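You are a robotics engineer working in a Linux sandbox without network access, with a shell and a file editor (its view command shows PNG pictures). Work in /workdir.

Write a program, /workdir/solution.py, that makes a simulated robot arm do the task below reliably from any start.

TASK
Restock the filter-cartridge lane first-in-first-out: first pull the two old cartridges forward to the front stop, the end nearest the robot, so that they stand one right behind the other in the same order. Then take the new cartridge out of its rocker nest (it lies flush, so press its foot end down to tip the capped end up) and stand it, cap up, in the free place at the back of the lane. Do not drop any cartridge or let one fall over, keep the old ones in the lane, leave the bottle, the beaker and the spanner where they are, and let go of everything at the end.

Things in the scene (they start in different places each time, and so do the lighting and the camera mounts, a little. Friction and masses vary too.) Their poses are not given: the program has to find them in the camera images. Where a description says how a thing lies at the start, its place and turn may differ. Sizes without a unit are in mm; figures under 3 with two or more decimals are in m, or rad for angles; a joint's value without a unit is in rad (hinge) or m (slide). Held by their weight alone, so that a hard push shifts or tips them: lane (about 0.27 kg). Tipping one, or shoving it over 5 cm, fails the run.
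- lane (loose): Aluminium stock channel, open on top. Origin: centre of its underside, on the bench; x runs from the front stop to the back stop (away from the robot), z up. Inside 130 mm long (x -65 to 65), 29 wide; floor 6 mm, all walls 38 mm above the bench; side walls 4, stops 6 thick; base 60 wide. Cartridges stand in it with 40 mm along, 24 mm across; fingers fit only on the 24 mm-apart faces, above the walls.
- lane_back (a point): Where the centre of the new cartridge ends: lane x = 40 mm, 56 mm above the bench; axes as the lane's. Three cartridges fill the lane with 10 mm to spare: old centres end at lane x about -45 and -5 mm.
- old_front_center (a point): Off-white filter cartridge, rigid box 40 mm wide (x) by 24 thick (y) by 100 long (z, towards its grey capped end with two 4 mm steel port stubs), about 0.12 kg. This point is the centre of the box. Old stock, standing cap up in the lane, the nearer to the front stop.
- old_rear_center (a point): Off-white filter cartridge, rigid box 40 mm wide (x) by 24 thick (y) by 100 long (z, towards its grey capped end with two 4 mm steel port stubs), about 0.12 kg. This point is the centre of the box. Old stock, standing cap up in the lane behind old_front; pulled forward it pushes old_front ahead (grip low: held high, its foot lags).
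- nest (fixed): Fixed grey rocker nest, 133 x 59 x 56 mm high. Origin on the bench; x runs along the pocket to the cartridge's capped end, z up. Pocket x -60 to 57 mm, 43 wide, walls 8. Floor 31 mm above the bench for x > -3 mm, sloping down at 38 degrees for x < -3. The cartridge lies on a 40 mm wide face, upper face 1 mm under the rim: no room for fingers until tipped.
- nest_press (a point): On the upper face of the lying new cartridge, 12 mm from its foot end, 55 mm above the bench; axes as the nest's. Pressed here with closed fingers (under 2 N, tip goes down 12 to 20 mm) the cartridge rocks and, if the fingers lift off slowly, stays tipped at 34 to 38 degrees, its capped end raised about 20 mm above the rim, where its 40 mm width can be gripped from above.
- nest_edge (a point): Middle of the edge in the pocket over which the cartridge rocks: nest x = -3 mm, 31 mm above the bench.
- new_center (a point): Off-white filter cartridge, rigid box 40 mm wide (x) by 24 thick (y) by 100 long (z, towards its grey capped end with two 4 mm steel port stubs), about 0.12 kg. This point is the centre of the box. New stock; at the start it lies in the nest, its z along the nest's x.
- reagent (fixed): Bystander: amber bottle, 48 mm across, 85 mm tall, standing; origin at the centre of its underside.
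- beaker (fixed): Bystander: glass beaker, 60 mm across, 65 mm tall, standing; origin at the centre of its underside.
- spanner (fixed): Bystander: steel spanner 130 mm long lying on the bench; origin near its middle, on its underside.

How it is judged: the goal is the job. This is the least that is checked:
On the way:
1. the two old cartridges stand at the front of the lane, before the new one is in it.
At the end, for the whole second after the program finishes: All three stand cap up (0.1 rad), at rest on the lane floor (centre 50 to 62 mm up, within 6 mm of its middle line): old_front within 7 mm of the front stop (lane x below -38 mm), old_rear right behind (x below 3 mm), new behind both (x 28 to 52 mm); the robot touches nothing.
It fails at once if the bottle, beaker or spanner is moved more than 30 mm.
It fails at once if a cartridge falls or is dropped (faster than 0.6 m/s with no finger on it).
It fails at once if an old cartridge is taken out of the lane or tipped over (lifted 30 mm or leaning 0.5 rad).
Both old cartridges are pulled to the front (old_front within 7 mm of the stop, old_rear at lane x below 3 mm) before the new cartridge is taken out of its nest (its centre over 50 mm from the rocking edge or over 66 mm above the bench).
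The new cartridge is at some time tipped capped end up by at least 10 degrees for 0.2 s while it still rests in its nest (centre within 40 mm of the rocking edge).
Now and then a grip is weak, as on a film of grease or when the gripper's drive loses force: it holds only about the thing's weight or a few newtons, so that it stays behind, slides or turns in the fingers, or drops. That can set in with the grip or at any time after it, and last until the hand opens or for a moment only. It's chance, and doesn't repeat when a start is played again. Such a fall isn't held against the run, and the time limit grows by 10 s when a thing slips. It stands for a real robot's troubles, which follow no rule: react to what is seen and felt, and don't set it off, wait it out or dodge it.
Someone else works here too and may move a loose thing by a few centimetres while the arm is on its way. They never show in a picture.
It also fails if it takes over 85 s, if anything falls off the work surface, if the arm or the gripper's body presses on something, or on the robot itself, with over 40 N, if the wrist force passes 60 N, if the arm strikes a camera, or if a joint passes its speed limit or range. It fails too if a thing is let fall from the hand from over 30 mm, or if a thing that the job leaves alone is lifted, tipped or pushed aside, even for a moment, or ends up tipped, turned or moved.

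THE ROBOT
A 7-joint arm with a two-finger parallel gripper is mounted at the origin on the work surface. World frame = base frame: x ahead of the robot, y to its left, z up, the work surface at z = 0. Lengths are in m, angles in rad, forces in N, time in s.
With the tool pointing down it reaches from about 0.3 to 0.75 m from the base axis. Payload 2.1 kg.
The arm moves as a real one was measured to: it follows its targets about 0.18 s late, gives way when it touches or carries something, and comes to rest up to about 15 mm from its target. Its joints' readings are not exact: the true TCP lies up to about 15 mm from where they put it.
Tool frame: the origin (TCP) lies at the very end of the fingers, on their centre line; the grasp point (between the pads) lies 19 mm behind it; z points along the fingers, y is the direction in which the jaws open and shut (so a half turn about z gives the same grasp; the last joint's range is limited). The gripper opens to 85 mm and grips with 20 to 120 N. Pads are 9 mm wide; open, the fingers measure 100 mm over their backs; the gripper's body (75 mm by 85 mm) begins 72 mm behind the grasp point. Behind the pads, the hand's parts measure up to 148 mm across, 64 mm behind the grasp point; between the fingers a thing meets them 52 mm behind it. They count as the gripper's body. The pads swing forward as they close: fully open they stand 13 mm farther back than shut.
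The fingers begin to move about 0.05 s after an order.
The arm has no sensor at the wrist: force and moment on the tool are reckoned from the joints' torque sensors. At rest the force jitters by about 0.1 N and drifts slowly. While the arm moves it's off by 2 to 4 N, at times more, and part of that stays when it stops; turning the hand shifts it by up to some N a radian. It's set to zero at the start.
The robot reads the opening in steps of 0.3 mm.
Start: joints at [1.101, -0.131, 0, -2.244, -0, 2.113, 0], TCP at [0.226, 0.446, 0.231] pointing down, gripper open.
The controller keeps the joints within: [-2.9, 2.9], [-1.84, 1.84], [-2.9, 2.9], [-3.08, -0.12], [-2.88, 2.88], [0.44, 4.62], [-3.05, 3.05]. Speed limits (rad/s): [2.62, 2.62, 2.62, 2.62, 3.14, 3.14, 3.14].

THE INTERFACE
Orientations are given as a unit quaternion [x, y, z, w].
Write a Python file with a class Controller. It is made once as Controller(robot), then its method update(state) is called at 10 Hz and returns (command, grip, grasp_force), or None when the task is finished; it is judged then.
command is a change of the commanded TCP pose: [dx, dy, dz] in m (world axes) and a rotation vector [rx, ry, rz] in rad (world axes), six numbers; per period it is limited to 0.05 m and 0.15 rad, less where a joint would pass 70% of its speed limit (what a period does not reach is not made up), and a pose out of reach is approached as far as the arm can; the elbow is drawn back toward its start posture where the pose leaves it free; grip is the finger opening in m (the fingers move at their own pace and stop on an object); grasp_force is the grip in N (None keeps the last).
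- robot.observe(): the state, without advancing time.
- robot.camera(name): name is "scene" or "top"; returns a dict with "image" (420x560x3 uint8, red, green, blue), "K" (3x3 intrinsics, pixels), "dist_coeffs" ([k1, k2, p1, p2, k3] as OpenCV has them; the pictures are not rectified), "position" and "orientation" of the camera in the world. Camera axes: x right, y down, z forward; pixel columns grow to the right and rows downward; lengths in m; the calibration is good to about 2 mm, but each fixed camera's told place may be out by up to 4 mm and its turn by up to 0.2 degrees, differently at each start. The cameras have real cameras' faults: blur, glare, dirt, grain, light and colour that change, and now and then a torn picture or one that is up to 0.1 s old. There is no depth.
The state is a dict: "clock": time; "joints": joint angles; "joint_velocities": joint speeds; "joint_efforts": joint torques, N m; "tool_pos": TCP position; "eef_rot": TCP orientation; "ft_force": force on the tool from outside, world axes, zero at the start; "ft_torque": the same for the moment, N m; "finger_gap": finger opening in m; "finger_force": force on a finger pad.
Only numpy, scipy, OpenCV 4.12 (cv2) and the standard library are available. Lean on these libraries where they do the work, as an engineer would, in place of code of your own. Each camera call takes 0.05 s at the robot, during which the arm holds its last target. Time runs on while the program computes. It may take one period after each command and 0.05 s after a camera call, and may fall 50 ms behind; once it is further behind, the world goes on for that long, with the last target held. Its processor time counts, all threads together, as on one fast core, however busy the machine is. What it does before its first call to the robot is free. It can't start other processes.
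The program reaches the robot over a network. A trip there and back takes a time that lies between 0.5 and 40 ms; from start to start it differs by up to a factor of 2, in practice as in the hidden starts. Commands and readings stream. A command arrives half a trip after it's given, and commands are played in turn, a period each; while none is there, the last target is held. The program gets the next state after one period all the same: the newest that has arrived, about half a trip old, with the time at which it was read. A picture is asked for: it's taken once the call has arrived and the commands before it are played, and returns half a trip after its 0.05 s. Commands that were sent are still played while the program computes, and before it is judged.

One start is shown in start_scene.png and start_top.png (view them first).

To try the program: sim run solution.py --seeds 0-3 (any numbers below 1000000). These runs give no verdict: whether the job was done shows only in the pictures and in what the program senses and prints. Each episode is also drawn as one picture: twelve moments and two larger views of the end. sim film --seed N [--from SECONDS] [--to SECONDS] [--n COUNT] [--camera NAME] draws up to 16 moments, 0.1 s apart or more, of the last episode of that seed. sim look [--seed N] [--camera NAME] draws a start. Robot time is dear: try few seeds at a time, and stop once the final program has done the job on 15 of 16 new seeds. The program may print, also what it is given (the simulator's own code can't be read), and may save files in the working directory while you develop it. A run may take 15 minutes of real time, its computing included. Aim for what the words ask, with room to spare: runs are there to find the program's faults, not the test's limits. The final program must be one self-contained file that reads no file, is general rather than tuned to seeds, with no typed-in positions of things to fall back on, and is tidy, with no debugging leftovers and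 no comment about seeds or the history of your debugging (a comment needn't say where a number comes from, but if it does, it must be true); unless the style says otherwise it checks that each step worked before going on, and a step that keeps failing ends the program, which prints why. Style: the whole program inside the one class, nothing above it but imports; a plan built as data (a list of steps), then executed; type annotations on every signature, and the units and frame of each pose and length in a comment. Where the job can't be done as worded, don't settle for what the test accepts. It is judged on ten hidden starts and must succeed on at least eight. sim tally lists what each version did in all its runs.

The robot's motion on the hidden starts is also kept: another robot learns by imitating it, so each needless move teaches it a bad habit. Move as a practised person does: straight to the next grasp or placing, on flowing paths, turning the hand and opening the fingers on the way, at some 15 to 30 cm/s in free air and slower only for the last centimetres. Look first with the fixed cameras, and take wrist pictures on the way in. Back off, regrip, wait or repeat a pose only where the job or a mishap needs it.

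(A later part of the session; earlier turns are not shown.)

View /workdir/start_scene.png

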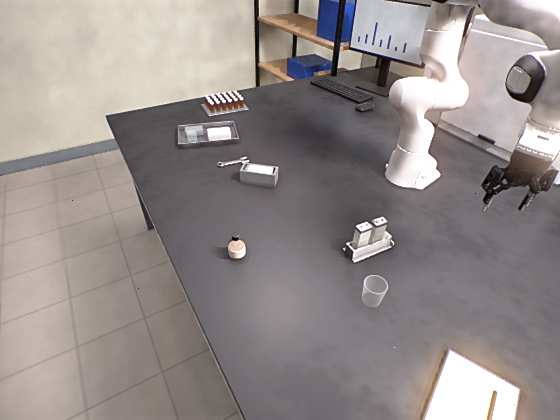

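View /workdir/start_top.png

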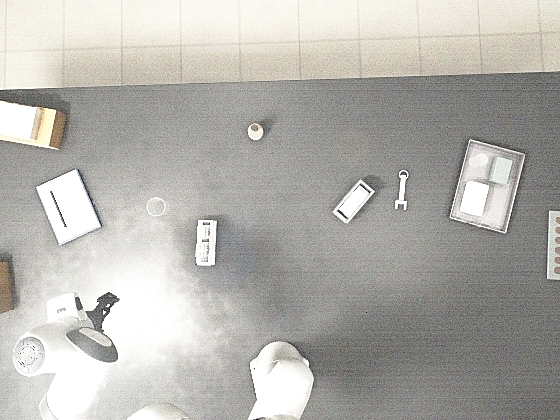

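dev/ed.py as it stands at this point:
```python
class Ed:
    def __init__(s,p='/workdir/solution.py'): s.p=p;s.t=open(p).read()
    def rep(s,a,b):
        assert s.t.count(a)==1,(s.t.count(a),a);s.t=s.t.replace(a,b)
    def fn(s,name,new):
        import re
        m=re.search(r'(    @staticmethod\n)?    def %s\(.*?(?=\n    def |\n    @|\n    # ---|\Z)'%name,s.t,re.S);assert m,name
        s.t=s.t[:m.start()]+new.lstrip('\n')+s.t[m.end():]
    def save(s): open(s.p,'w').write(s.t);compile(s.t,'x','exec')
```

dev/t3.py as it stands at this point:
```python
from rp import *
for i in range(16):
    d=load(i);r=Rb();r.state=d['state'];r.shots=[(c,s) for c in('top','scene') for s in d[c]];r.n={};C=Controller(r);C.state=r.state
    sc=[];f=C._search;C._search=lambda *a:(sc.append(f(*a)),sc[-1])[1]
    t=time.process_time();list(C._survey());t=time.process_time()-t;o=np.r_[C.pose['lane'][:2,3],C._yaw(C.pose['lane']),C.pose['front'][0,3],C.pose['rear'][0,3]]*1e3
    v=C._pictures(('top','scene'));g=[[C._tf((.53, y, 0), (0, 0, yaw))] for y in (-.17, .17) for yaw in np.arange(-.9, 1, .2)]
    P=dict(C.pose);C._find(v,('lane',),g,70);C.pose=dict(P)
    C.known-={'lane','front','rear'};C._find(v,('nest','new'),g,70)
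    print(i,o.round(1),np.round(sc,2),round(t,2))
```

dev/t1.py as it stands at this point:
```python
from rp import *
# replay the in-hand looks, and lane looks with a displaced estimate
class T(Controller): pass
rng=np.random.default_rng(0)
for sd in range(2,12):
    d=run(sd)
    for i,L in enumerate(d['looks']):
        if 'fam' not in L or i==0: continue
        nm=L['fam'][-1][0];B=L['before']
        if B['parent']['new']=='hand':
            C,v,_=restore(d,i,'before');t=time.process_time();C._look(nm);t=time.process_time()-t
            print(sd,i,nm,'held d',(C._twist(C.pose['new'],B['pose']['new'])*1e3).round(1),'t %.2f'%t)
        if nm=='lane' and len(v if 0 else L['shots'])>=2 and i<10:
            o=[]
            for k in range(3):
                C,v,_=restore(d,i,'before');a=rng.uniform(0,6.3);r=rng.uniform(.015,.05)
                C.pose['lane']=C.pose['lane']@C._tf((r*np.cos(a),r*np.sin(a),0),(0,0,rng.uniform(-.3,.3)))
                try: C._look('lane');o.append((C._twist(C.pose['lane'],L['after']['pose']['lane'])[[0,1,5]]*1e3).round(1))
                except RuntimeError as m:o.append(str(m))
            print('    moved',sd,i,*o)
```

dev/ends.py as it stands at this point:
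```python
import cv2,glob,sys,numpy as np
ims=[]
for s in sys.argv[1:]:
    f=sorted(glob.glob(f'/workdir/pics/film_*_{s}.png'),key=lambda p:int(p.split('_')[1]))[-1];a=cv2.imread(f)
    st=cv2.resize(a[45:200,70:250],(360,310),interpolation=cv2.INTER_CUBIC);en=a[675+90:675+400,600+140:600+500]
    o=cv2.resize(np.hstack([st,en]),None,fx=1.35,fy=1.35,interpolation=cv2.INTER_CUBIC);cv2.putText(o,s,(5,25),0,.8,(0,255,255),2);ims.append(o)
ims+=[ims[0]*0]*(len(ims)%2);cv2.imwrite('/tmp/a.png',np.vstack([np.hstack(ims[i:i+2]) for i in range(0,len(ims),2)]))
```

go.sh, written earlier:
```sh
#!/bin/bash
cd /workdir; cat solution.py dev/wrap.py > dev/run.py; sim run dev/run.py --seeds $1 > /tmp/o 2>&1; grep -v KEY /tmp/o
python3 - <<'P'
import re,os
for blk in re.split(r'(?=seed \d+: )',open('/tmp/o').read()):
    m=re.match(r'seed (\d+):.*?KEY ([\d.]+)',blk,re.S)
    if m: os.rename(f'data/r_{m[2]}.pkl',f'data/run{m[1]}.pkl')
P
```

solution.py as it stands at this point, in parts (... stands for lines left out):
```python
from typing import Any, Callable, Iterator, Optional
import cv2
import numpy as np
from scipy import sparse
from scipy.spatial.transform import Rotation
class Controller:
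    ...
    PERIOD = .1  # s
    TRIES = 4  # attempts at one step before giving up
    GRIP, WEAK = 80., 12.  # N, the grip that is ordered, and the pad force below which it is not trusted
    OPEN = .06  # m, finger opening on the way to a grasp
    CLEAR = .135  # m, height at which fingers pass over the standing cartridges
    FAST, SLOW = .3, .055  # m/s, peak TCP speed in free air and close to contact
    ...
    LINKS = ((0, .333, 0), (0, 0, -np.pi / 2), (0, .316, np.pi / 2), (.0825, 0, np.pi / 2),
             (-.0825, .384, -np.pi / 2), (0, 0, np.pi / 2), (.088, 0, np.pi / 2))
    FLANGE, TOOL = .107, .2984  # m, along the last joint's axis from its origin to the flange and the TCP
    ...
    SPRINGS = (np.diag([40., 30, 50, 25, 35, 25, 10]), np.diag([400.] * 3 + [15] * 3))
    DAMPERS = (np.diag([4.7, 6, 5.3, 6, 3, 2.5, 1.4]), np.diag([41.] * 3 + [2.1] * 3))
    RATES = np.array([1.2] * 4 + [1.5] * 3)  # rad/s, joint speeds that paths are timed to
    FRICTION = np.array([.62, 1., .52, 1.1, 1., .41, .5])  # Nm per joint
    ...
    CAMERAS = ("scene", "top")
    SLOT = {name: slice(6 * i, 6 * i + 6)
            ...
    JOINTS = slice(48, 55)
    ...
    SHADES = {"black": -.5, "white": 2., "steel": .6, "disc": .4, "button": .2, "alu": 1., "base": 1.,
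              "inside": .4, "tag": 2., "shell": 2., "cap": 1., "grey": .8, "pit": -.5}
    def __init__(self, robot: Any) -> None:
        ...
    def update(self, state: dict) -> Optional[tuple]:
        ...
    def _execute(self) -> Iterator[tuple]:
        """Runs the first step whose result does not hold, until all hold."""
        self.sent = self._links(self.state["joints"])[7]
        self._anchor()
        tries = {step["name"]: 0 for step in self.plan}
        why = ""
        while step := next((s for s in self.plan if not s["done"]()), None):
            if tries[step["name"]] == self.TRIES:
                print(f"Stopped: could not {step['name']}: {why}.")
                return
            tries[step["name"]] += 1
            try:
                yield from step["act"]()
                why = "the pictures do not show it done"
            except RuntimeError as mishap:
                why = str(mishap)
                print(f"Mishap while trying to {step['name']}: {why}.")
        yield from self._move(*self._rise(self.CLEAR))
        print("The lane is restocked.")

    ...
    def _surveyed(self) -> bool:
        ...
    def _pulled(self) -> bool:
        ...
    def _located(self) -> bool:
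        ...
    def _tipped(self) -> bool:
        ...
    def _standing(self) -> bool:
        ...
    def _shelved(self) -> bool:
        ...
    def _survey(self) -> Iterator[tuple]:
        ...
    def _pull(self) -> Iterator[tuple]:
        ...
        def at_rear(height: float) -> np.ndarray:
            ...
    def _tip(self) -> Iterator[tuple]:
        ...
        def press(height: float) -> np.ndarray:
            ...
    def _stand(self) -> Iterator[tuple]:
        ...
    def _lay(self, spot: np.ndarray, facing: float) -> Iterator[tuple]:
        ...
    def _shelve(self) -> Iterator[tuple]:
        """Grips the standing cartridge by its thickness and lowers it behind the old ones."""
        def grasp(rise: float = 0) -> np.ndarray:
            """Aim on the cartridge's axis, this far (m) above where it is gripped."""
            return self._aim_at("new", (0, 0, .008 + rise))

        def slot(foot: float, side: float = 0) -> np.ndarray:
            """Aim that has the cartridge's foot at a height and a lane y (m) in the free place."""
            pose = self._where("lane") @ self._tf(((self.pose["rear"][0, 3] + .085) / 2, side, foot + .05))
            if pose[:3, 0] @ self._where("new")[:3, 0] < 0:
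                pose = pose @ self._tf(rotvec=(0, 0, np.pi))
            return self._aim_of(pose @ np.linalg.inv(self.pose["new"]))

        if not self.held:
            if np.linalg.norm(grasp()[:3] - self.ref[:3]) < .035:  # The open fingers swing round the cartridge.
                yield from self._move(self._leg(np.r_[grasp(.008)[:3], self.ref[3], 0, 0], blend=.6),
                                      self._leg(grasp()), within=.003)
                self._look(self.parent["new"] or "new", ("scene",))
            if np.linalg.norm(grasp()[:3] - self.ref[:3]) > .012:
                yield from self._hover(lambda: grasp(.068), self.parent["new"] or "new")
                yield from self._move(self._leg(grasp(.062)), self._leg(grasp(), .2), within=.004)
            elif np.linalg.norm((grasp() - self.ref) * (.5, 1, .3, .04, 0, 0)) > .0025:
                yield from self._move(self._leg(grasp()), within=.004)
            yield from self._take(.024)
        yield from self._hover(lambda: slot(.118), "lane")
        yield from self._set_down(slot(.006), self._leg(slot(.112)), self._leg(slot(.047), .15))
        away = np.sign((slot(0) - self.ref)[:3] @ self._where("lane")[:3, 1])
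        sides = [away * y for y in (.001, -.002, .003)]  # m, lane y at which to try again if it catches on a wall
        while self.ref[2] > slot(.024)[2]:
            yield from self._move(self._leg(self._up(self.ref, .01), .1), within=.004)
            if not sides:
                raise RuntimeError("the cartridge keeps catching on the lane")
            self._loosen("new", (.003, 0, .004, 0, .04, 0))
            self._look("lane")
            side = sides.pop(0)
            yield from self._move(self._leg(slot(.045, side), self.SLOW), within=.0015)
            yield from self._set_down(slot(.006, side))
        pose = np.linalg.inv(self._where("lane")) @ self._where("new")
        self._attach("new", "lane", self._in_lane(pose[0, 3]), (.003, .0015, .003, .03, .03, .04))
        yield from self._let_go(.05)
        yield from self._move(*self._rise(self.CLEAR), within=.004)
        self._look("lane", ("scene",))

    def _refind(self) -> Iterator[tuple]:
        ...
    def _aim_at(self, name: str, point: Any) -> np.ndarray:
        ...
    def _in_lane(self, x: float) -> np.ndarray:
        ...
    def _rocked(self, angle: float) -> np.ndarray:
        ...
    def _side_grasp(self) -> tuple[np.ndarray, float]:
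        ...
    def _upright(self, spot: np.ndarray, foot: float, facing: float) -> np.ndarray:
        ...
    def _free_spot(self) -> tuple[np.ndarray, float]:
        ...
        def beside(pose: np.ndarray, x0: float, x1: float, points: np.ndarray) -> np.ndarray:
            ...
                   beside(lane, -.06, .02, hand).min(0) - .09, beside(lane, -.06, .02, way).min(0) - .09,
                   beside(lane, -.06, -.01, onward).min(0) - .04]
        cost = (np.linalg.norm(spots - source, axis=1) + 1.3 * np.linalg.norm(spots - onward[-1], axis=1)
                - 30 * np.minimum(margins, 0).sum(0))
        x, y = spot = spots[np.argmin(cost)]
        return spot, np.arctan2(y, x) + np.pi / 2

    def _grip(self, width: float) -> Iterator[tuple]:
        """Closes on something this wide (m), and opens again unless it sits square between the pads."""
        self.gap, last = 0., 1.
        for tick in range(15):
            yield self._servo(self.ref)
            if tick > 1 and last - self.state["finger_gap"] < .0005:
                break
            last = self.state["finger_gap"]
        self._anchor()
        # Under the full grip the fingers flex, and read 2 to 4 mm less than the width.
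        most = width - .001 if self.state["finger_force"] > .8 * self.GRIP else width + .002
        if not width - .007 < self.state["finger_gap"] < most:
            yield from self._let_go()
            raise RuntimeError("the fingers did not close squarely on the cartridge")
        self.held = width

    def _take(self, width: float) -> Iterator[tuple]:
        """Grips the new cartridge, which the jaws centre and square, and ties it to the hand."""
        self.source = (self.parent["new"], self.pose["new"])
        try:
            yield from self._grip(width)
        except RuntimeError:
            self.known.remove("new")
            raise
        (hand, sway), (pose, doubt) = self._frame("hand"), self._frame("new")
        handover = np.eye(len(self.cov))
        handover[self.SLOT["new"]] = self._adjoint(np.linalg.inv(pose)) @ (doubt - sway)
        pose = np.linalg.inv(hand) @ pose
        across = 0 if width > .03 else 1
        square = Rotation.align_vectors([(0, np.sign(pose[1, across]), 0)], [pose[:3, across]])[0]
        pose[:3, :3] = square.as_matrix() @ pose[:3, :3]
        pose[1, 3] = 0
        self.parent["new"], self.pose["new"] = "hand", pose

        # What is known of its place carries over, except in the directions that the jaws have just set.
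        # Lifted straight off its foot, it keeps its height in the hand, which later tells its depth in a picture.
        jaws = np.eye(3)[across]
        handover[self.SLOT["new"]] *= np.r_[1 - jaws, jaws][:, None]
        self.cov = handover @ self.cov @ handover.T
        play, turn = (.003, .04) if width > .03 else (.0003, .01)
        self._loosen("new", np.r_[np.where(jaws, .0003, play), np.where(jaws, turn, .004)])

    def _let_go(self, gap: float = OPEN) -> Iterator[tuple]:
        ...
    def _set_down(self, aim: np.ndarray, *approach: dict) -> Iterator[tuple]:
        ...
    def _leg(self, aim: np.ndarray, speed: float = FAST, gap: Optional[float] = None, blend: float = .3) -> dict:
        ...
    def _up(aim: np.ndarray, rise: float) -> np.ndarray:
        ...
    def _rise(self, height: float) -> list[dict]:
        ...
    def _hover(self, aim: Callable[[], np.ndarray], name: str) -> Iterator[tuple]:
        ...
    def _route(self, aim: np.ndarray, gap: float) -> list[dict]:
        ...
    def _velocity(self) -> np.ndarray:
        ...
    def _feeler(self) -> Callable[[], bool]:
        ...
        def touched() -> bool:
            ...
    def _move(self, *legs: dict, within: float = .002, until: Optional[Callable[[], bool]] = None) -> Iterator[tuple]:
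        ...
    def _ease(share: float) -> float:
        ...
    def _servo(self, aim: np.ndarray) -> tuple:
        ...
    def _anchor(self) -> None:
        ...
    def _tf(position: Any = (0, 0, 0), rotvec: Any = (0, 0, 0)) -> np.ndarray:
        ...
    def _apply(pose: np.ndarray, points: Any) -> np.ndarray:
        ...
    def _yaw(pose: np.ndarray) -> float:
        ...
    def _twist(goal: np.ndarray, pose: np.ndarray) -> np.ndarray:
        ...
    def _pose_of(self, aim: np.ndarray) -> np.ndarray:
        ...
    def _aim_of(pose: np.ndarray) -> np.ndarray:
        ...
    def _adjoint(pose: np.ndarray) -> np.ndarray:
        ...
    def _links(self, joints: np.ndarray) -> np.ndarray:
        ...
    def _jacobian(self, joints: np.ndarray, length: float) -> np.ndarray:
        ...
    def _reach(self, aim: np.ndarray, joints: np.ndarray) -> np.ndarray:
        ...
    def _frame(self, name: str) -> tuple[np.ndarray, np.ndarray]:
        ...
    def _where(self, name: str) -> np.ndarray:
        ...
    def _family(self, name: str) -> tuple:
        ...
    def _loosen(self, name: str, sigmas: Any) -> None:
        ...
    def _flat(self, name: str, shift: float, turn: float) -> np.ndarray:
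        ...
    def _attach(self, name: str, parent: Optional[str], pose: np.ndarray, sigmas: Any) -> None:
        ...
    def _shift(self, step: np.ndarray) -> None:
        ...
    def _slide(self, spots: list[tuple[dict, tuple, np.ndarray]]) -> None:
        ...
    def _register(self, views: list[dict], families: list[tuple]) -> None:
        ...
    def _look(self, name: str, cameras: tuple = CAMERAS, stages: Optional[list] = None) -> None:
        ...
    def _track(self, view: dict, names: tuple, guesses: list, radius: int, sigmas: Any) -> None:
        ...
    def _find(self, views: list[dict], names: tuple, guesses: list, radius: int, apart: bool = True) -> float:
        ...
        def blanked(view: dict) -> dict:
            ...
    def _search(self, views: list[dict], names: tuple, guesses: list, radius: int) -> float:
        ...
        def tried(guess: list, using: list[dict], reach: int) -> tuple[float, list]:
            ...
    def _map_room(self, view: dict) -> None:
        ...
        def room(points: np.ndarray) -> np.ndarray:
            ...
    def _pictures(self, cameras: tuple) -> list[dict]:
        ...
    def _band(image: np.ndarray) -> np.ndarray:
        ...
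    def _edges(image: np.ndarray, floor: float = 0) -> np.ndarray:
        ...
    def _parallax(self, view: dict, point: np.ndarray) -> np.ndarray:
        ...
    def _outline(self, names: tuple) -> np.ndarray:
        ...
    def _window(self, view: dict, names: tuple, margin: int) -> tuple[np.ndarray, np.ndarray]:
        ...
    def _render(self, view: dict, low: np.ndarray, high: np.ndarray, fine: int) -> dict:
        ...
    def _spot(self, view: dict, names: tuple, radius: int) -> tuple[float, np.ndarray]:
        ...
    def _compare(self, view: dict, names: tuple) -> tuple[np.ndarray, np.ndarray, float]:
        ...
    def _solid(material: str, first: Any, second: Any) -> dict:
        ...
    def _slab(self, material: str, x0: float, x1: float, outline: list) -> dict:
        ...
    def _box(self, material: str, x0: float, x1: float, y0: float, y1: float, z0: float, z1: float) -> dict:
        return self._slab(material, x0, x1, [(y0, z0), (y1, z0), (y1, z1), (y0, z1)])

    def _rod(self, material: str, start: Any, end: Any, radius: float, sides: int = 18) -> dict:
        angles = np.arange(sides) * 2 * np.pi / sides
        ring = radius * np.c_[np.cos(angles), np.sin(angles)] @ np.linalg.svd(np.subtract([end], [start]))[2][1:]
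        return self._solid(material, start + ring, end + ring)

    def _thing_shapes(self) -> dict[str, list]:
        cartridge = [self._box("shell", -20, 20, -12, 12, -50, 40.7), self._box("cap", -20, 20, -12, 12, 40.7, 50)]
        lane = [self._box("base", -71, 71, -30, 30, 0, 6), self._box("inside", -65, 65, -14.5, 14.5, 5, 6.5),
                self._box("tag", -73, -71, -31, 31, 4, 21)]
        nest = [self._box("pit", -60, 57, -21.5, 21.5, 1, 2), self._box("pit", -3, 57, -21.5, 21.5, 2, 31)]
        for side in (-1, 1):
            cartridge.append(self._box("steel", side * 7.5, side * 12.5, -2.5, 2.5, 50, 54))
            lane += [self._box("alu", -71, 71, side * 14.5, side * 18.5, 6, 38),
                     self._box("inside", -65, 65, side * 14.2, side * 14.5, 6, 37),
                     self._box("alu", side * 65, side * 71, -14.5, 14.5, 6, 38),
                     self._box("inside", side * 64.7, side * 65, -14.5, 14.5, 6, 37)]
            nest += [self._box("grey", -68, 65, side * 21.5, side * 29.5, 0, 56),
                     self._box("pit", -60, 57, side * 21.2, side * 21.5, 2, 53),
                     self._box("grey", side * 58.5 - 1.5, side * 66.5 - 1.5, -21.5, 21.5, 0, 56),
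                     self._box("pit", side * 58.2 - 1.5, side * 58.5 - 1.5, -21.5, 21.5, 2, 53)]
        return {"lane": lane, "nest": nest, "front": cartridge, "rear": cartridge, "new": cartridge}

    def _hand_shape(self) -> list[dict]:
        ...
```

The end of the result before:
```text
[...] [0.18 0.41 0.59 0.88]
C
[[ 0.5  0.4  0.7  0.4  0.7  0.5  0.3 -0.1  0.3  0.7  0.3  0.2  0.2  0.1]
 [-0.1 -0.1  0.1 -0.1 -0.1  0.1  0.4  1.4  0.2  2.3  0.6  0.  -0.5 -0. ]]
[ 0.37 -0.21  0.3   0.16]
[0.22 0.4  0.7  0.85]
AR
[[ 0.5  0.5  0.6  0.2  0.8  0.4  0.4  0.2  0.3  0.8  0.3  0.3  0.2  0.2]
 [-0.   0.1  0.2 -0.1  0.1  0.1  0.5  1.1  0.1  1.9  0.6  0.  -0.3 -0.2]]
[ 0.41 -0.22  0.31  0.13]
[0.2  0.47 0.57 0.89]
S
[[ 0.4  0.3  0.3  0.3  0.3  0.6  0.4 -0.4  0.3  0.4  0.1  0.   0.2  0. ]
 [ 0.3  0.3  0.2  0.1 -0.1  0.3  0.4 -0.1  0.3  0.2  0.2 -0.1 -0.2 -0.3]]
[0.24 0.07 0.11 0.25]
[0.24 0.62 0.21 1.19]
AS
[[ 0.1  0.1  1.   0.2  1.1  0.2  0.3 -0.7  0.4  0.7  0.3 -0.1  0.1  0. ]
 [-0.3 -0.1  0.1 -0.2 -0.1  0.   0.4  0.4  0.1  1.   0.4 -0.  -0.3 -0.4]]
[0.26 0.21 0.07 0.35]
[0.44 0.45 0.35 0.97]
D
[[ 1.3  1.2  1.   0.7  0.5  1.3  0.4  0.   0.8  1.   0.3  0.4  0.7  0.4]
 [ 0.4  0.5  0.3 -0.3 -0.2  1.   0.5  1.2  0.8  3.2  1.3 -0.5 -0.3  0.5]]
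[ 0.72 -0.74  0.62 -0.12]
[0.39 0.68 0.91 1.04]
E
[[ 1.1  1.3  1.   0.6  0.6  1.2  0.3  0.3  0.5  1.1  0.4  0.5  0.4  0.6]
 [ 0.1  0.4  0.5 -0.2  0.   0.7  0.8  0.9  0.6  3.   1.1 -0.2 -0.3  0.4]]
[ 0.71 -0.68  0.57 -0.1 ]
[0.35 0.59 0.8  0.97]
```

```bash
cd /workdir/dev; export OMP_NUM_THREADS=1 OPENBLAS_NUM_THREADS=1; python3 - <<'P'
from ed import Ed
e=Ed()
e.rep('''                self._box("tag", -73, -71, -31, 31, 4, 21)]
''','''                self._box("tag", -73, -71, -31, 31, 4, 21), self._box("shadow", -71, 71, -34, 34, -1, 0)]
''')
e.rep('''        away = np.sign((slot(0) - self.ref)[:3] @ self._where("lane")[:3, 1])
        sides = [away * y for y in (.001, -.002, .003)]  # m, lane y at which to try again if it catches on a wall
        while self.ref[2] > slot(.024)[2]:
''','''        sides = [self._free_side() * y for y in (.0025, -.0025, .0045)]  # m, lane y of further tries
        while self.ref[2] > slot(.024)[2]:
            print("The cartridge caught on the lane's rim.")
''')
e.rep('''    def _grip(self''','''    def _free_side(self) -> float:
        """Sign of the lane y that leads off the wall on which the held cartridge has come down.

        Its foot is where the scene camera's line of sight to it meets the rim, 38 mm above the bench.
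        """
        foot, eye = self._apply(self._where("new"), (0, 0, -.05)), self.pose["scene"][:3, 3]
        foot += (eye - foot) * (.038 - foot[2]) / (eye[2] - foot[2])
        return -np.sign(self._apply(np.linalg.inv(self._where("lane")), foot)[1])

    def _grip(self''')
e.rep('''                why = "the pictures do not show it done"
''','''                why = "the pictures do not show it done"
                if not step["done"]():
                    print(f"Not yet able to {step['name']}.")
''')
e.save()
P
python3 t3.py; python3 t1.py | grep moved; ./go.sh 107 | cut -c1-200
```

```text
0 [ 660.3  -79.8 -292.4  -21.7   43.3] [0.69 0.71 0.76 0.28 0.4 ] 1.02
1 [532.8 157.6 264.7 -11.2  35. ] [0.81 0.65 0.55 0.32 0.36] 0.86
2 [ 565.1  -93.4 -245.4  -14.2   39.8] [0.77 0.63 0.69 0.22 0.3 ] 0.71
3 [569.5 218.2  53.  -14.7  34.1] [0.86 0.63 0.62 0.33 0.4 ] 0.74
4 [ 627.5 -174.3 -256.   -10.9   40.1] [0.76 0.66 0.5  0.34 0.43] 0.79
5 [ 462.5   78.8 -128.7   -9.4   44.3] [0.72 0.57 0.56 0.32 0.31] 0.68
6 [640.6 -84.6 -76.   -9.   34.7] [0.67 0.59 0.5  0.23 0.4 ] 0.72
7 [ 407.4  270.  -161.8  -16.4   38.3] [0.76 0.58 0.63 0.24 0.39] 0.85
8 [599.  -55.7 172.  -18.9  39.7] [0.75 0.61 0.48 0.28 0.41] 0.76
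9 [471.5 130.9 164.1 -11.4  38.1] [0.7  0.46 0.41 0.26 0.3 ] 0.78
10 [ 624.6 -107.5 -215.5  -11.8   44.4] [0.84 0.66 0.7  0.3  0.33] 0.78
11 [ 457.3  -73.5 -274.9  -17.5   41.2] [0.74 0.61 0.46 0.3  0.35] 0.69
12 [ 444.9  178.2 -195.5  -19.4   42.1] [0.73 0.56 0.48 0.31 0.4 ] 0.64
13 [ 466.9   95.9 -142.6  -16.6   44.3] [0.75 0.54 0.57 0.28 0.32] 0.68
14 [630.8 230.8 220.3 -11.6  40.1] [0.66 0.53 0.45 0.21 0.38] 0.77
15 [ 498.3 -260.6 -279.6   -8.9   43.7] [0.8  0.54 0.57 0.24 0.36] 0.64
    moved 2 1 [ 0.2  0.2 -1.4] [-0.3  0.7 -4.2] [-0.1  0.6 -2.7]
    moved 2 6 [ 0.7  1.8 -3.2] [ 0.9  1.9 -4.1] [ 0.4  1.2 -1.7]
    moved 3 1 [-0.2  0.7 -2.9] [ 0.   1.  -5.4] [-0.3  0.5 -5.7]
    moved 3 6 [-0.1  0.6 -9.8] [ -0.3   0.  -11.7] [ 0.2  1.  -5.6]
    moved 4 1 [ 0.8  1.1 20.6] [ 1.1  1.7 24.6] [-0.5 -1.9 10.7]
    moved 4 6 [ 0.1  0.5 16.9] [-0.5 -0.9 31. ] [ 0.1 -0.8 25.6]
    moved 5 1 [1.1 1.3 3. ] [0.6 0.6 2.9] [0.6 0.4 3. ]
    moved 5 3 [-0.2  0.6 -0.2] [0.1 1.4 1.8] [-0.3  0.2 -0.2]
    moved 5 8 [ 0.2  0.8 -0.4] [-0.1 -0.4 -1.3] [0.4 1.1 0.1]
    moved 6 1 [0.4 2.  2.1] [-0.3 -0.  -5. ] [0.3 1.5 1.5]
    moved 6 6 [0.6 1.8 1.2] [-0.3  0.4 -0.9] [0.5 1.9 1.2]
    moved 7 1 [-0.3 -0.9 -2.9] [1.1 1.5 0.9] [ 0.5  0.3 -3. ]
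    moved 7 6 [ 2.2  2.1 -1.2] [ 1.9  2.1 -3.6] [ 1.5  1.4 -4.6]
    moved 8 1 [ 0.  -2.8  7.3] [ 0.1 -2.4  5.4] [-0.1 -2.9  4.3]
    moved 8 9 [ -0.3  -1.3 -10.1] [-0.2 -1.  -1.2] [-0.5 -2.8 -3.8]
    moved 9 1 [ 0.2  0.7 -2.4] [ 0.1 -0.6  1.5] [0.1 0.1 0.4]
    moved 9 8 [-0.4 -0.5 -0. ] [-0.5 -0.3 -0.6] [-0.2  0.1  1.7]
    moved 10 1 [-0.2 -0.7 -3.1] [-0.1 -0.  -1.8] [ 0.6  0.7 -3.7]
    moved 10 6 [-0.4 -0.1 -0.2] [0.1 1.5 0.2] [ 0.   1.6 -0.1]
    moved 11 1 [-0.  -0.3  8.1] [-0.5 -1.6  4.3] [-0.  -0.   7.6]
seed 107: ran (29.6 s, 1.63 s of it while the program computed)
  peaks (forces smoothed over 0.04 s; joint_speed as a share of its limit): {'wrist_N': 7.02, 'joint_speed': 0.49}
  printed:
    0.0 STEP find the lane and the nest
    0.1   look ['hand', 'lane', 'nest'] hand [-6.0, -2.8, -5.4] dlane [553.8, -250.2] old [-21.0, 0.0] [42.6, -0.3] new nest [-0.5, -0.2, 43.0] d [-0.5, -0.2, 43.0, 1209.2, 1209.2, 1209.2] up 1.57
    0.1 STEP pull the old cartridges to the front
    5.2   look ['hand', 'lane'] hand [-2.1, 8.1, -6.2] dlane [-1.7, 0.9] old [-21.1, -0.0] [42.5, -0.3] new nest [-0.6, -0.2, 43.0] d [-0.0, 0.0, 0.0, 0.0, 0.0, 0.0] up 1.57
    8.5   search ('front', 'rear') 0.51
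    8.5   look ['hand', 'lane'] hand [-2.0, 7.5, -5.6] dlane [0.2, 0.6] old [-45.1, -0.4] [-4.1, 0.6] new nest [-0.6, -0.2, 43.0] d [-0.0, -0.0, 0.0, 0.0, 0.0, 0.0] up 1.57
    8.5 STEP tip the new cartridge up
    13.7   look ['hand', 'nest'] hand [-6.8, 5.8, -3.5] dlane [-0.0, -0.2] old [-45.1, -0.4] [-4.2, 0.5] new nest [-9.2, 0.3, 41.5] d [-1.6, 0.3, -1.0, 0.0, 15.8, -0.0] up 0.96
    13.7 STEP stand it on the bench
    15.1   took gap 36.3 F 80
    18.7   search ('new',) 0.58
    18.7   look ['hand'] hand [-0.4, 8.7, -1.9] dlane [-0.2, -0.1] old [-45.1, -0.4] [-4.2, 0.5] new hand [-19.3, 0.1, 33.0] d [-2.6, 0.1, 4.9, -1.7, -42.5, -0.2] up 0.04
    19.9   touch [-0.7  0.8 -0.9]
    20.2 STEP set it into the back of the lane
    22.6   search ('new',) 0.40
    22.6   look ['hand', 'new'] hand [-4.6, 6.2, -4.3] dlane [0.0, -0.3] old [-45.2, -0.4] [-4.2, 0.5] new None [569.8, -98.2, 50.0] d [0.6, 0.9, 0.0, 0.0, 0.0, 0.9] up 0.00
    23.3   took gap 22.3 F 78
    25.2   look ['hand', 'lane'] hand [-0.9, 8.1, -4.7] dlane [-0.1, -0.0] old [-45.4, -0.5] [-4.5, 0.6] new hand [1.9, 0.0, 9.1] d [1.0, 0.0, 0.3, -0.5, -1.0, 0.1] up 0.00
    27.1   touch [ 0.3 -0.3 -0.1]
    28.2   look ['hand', 'lane'] hand [-0.9, 7.9, -4.5] dlane [0.2, 0.1] old [-45.6, -0.6] [-4.8, 0.7] new lane [41.6, -0.0, 54.9] d [1.1, -0.0, -1.1, 12.0, 9.8, -10.2] up 0.02
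    The lane is restocked.
seed 107 drawn, picture: /workdir/pics/film_45_107.png
1 run
```

```bash
cd /workdir/dev; python3 - <<'P'
from ed import Ed
e=Ed()
e.rep('''print(f"Not yet able to {step['name']}.")''','''print(f"Not done yet: {step['name']}.")''')
e.rep('''else (.0003, .01)
''','''else (.0003, .01)  # m and rad by which it may settle
''')
e.rep('''    def _thing_shapes(self) -> dict[str, list]:
''','''    def _thing_shapes(self) -> dict[str, list]:
        """The solids of each thing. The lane's include the dark fringe on the bench around its base."""
''')
e.rep('''"""Aim that has the cartridge's foot at a height and a lane y (m) in the free place."""''','''"""Aim that has the cartridge's foot at a height (m) and a lane y (m) in the free place."""''')
e.save()
P
cd ..; awk 'length>120' solution.py; grep -n -i -E "seed|debug|todo" solution.py; python3 - <<'P'
import ast
t=ast.parse(open('/workdir/solution.py').read());print([type(n).__name__ for n in t.body])
print([f.name for f in ast.walk(t) if isinstance(f,ast.FunctionDef) and (f.returns is None or any(a.annotation is None and a.arg!='self' for a in f.args.args+([f.args.vararg] if f.args.vararg else [])))])
src=open('/workdir/solution.py').read();print([f.name for f in ast.walk(t) if isinstance(f,ast.FunctionDef) and src.count(f.name)<2])
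P
sim run solution.py --seeds 108-111 | grep -v drawn; sim run solution.py --seeds 112-115 | grep -v drawn; python3 dev/ends.py 108 109 110 111 112 113 114 115
```

View /tmp/a.png

```text
['ImportFrom', 'Import', 'Import', 'ImportFrom', 'ImportFrom', 'ClassDef']
[]
['__init__']
seed 108: ran (28.75 s, 1.53 s of it while the program computed)
  peaks (forces smoothed over 0.04 s; joint_speed as a share of its limit): {'wrist_N': 8.02, 'joint_speed': 0.53}
  printed:
    The lane is restocked.
seed 109: ran (28.69 s, 1.78 s of it while the program computed)
  peaks (forces smoothed over 0.04 s; joint_speed as a share of its limit): {'wrist_N': 5.54, 'joint_speed': 0.52}
  printed:
    The lane is restocked.
seed 110: ran (28.22 s, 1.75 s of it while the program computed)
  peaks (forces smoothed over 0.04 s; joint_speed as a share of its limit): {'wrist_N': 6.36, 'joint_speed': 0.62}
  printed:
    The lane is restocked.
seed 111: ran (29.07 s, 1.81 s of it while the program computed)
  peaks (forces smoothed over 0.04 s; joint_speed as a share of its limit): {'wrist_N': 5.24, 'joint_speed': 0.54}
  printed:
    The lane is restocked.
4 run
seed 112: ran (30.39 s, 1.34 s of it while the program computed)
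  peaks (forces smoothed over 0.04 s; joint_speed as a share of its limit): {'wrist_N': 5.31, 'joint_speed': 0.49}
  printed:
    The lane is restocked.
seed 113: ran (29.57 s, 1.63 s of it while the program computed)
  peaks (forces smoothed over 0.04 s; joint_speed as a share of its limit): {'wrist_N': 4.48, 'joint_speed': 0.48}
  printed:
    The lane is restocked.
seed 114: ran (29.21 s, 1.79 s of it while the program computed)
  peaks (forces smoothed over 0.04 s; joint_speed as a share of its limit): {'wrist_N': 8.51, 'joint_speed': 0.42}
  printed:
    The lane is restocked.
seed 115: ran (27.11 s, 1.48 s of it while the program computed)
  peaks (forces smoothed over 0.04 s; joint_speed as a share of its limit): {'wrist_N': 7.7, 'joint_speed': 0.54}
  printed:
    The lane is restocked.
4 run
```

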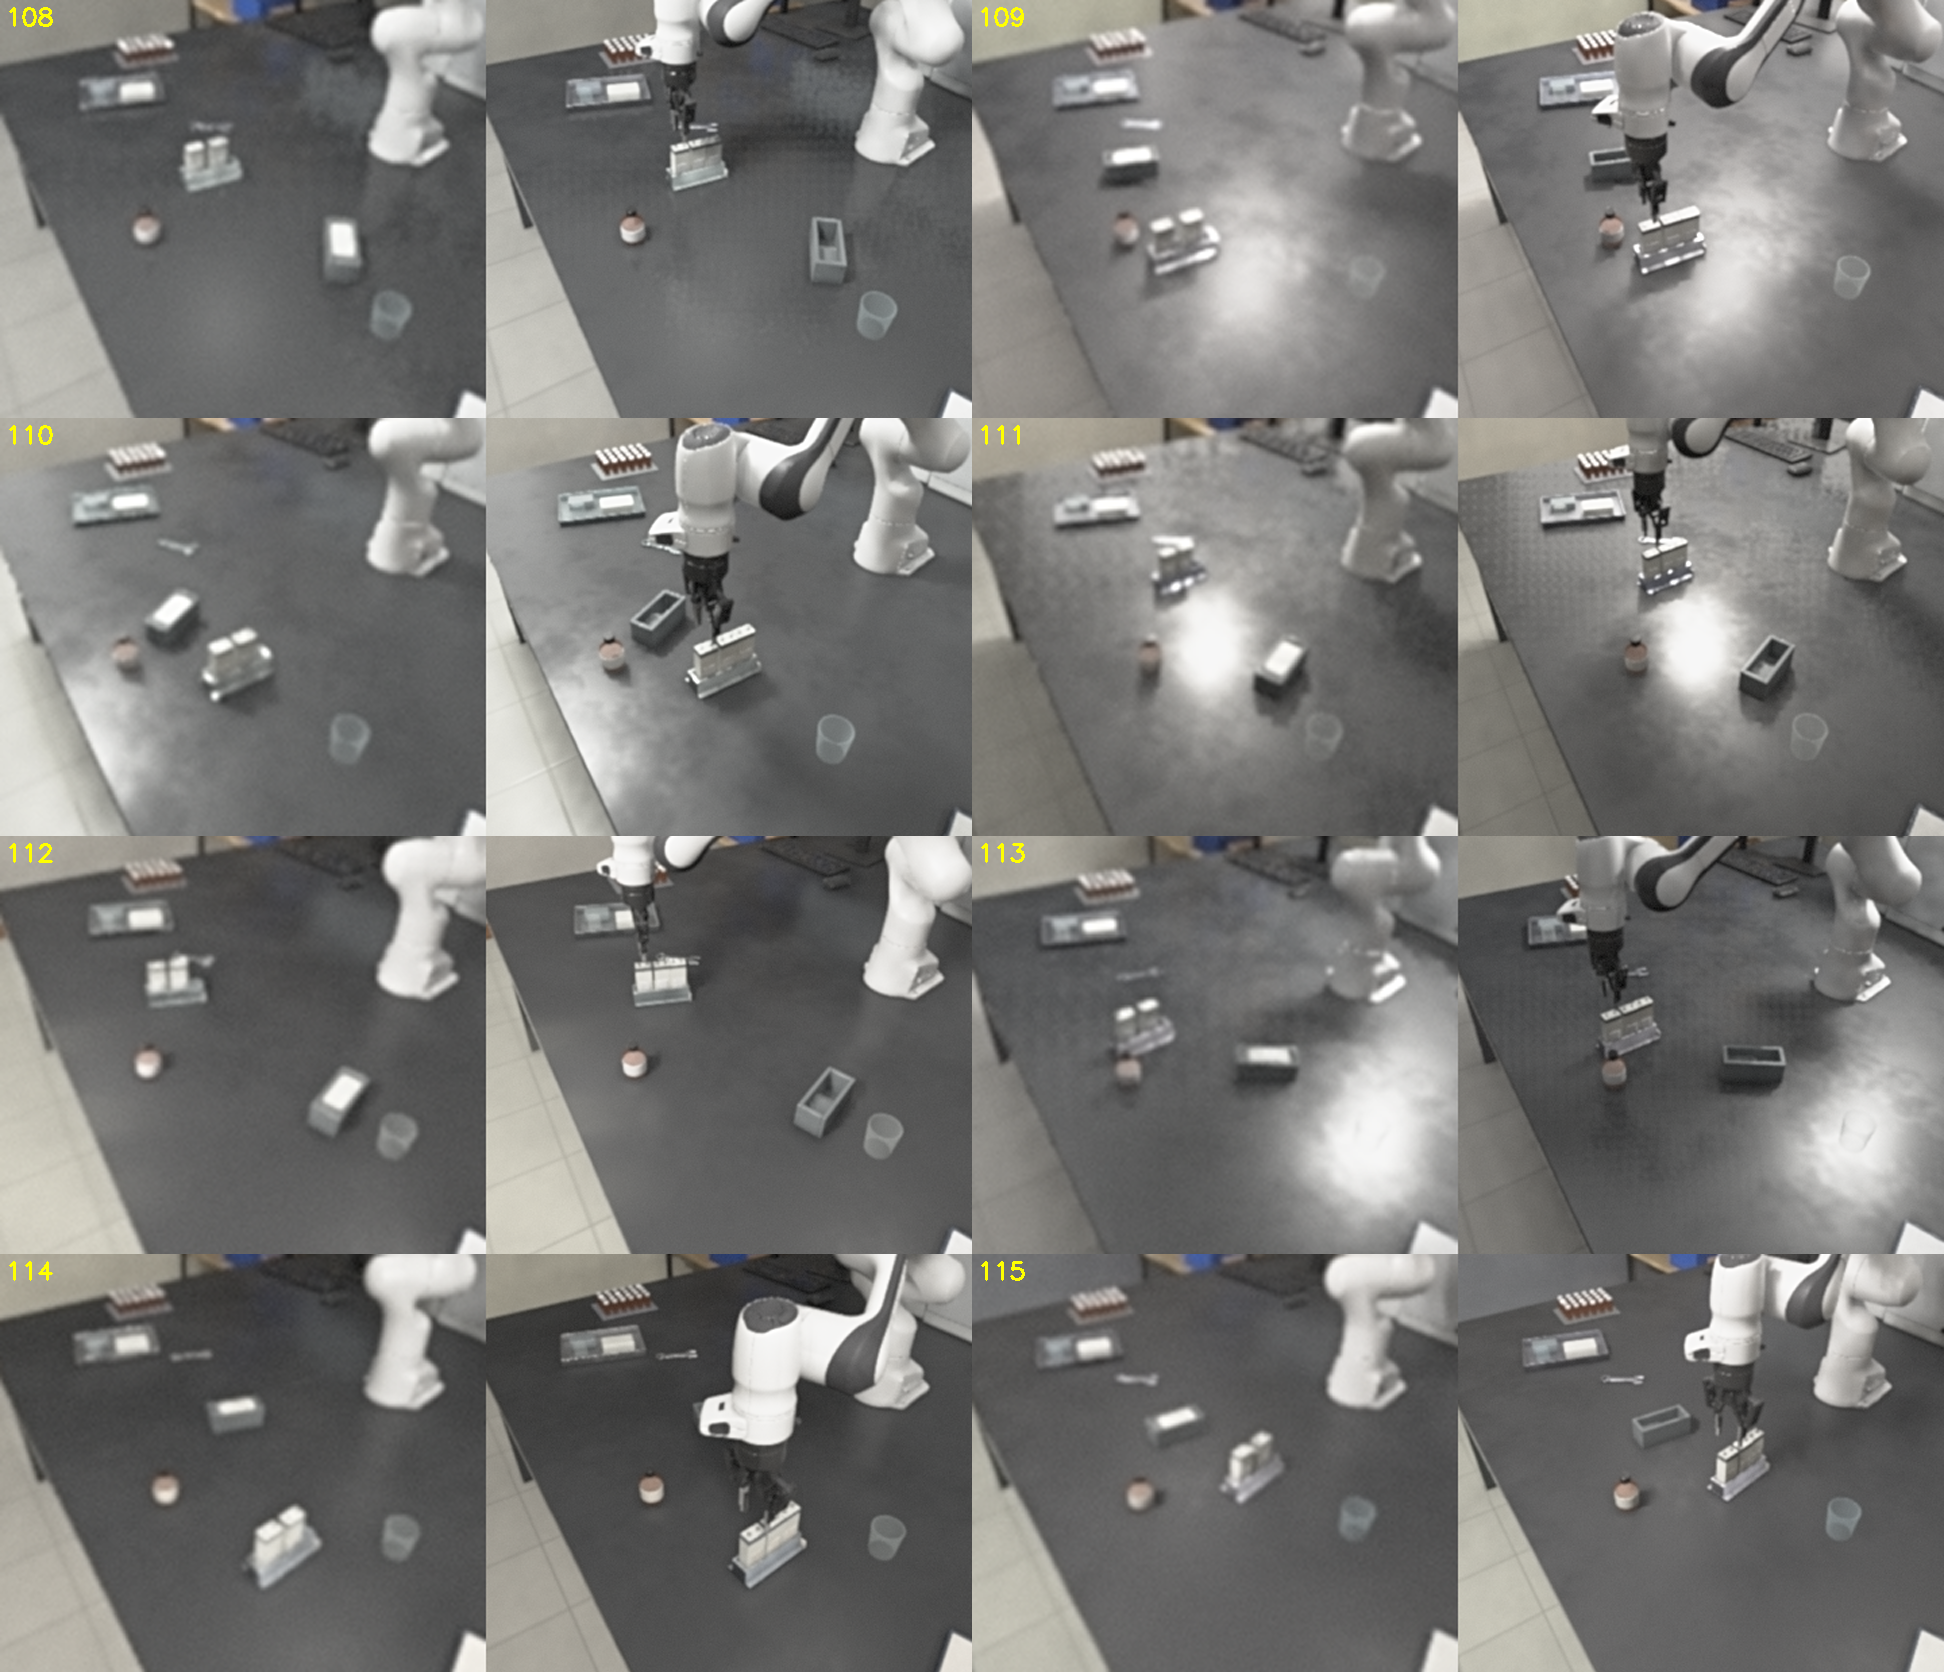

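```bash
cd /workdir; sim run solution.py --seeds 116-119 | grep -v drawn; sim run solution.py --seeds 120-123 | grep -v drawn; python3 dev/ends.py 116 117 118 119 120 121 122 123
```

View /tmp/a.png

```text
seed 116: ran (29.62 s, 1.52 s of it while the program computed)
  peaks (forces smoothed over 0.04 s; joint_speed as a share of its limit): {'wrist_N': 5.01, 'joint_speed': 0.52}
  printed:
    The lane is restocked.
seed 117: ran (27.84 s, 1.39 s of it while the program computed)
  peaks (forces smoothed over 0.04 s; joint_speed as a share of its limit): {'wrist_N': 6.29, 'joint_speed': 0.49}
  printed:
    The lane is restocked.
seed 118: ran (27.37 s, 1.55 s of it while the program computed)
  peaks (forces smoothed over 0.04 s; joint_speed as a share of its limit): {'wrist_N': 6.55, 'joint_speed': 0.54}
  printed:
    The lane is restocked.
seed 119: ran (30.12 s, 1.57 s of it while the program computed)
  peaks (forces smoothed over 0.04 s; joint_speed as a share of its limit): {'wrist_N': 7.86, 'joint_speed': 0.59}
  printed:
    The lane is restocked.
4 run
seed 120: ran (29.51 s, 1.66 s of it while the program computed)
  peaks (forces smoothed over 0.04 s; joint_speed as a share of its limit): {'wrist_N': 8.44, 'joint_speed': 0.53}
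  printed:
    The lane is restocked.
seed 121: ran (30.26 s, 1.49 s of it while the program computed)
  peaks (forces smoothed over 0.04 s; joint_speed as a share of its limit): {'wrist_N': 5.86, 'joint_speed': 0.51}
  printed:
    The lane is restocked.
seed 122: ran (30.11 s, 1.53 s of it while the program computed)
  peaks (forces smoothed over 0.04 s; joint_speed as a share of its limit): {'wrist_N': 5.59, 'joint_speed': 0.51}
  printed:
    The lane is restocked.
seed 123: ran (27.07 s, 1.59 s of it while the program computed)
  peaks (forces smoothed over 0.04 s; joint_speed as a share of its limit): {'wrist_N': 6.06, 'joint_speed': 0.48}
  printed:
    The lane is restocked.
4 run
```

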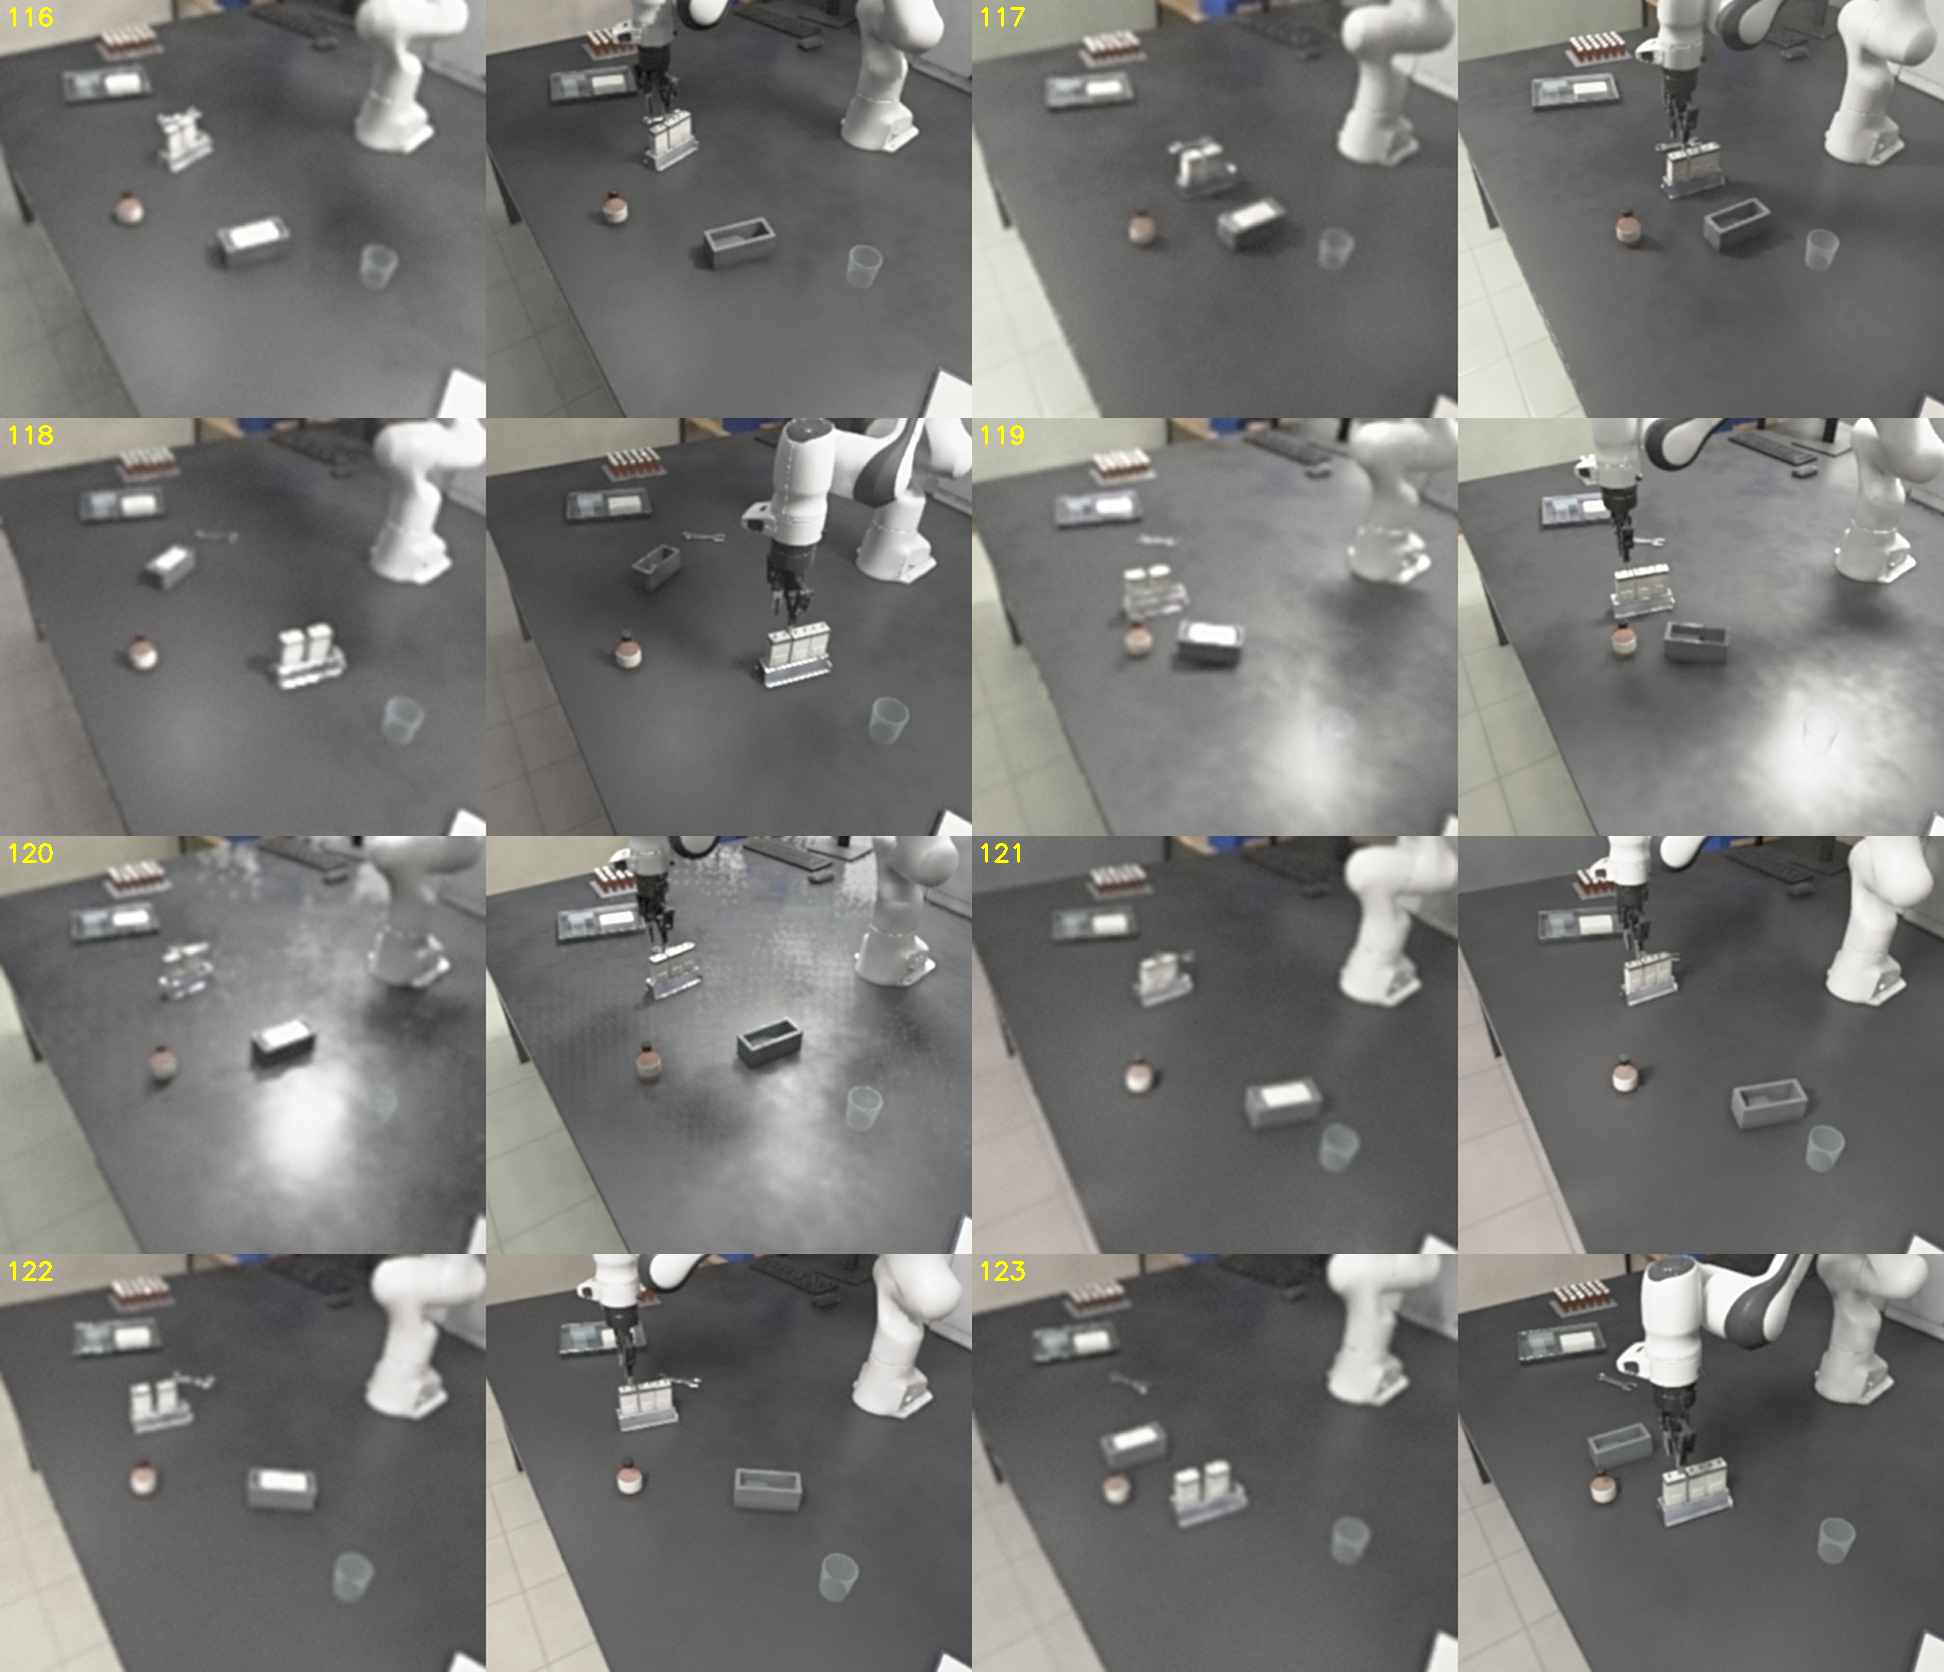

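```bash
cd /workdir; sim tally | tail -40; wc -l solution.py; grep -n -E "open\(|pickle|import " solution.py
```

```text
versions 1-2: 16 runs
version 3, dev/explore.py: 1 runs, on seeds 1; peak wrist force 2 N, highest fall 0 mm
version 4, dev/explore2.py: 1 runs, on seeds 7; peak wrist force 2 N, highest fall 0 mm
version 5, dev/run.py: 1 runs, on seeds 1; peak wrist force 5 N, highest fall 0 mm
version 6, dev/run.py: 4 runs, on seeds 2-5; peak wrist force 10 N, highest fall 14 mm
version 7, dev/run.py: 4 runs, on seeds 2,4,6-7; peak wrist force 7 N, highest fall 0 mm
version 8, dev/run.py: 2 runs, on seeds 8-9; peak wrist force 9 N, highest fall 32 mm
version 9, dev/run.py: 2 runs, on seeds 10-11; peak wrist force 12 N, highest fall 39 mm
version 10, dev/run.py: 4 runs, on seeds 10,12-14; peak wrist force 7 N, highest fall 63 mm
version 11, solution.py: 8 runs, on seeds 100-107; peak wrist force 11 N, highest fall 0 mm
version 12, dev/run.py: 1 runs, on seeds 107; peak wrist force 11 N, highest fall 0 mm
version 13, dev/run.py: 1 runs, on seeds 107; peak wrist force 7 N, highest fall 0 mm
version 14, solution.py as it stands: 16 runs, on seeds 108-123; peak wrist force 8 N, highest fall 0 mm
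1080 solution.py
1:from typing import Any, Callable, Iterator, Optional
3:import cv2
4:import numpy as np
5:from scipy import sparse
6:from scipy.spatial.transform import Rotation
```

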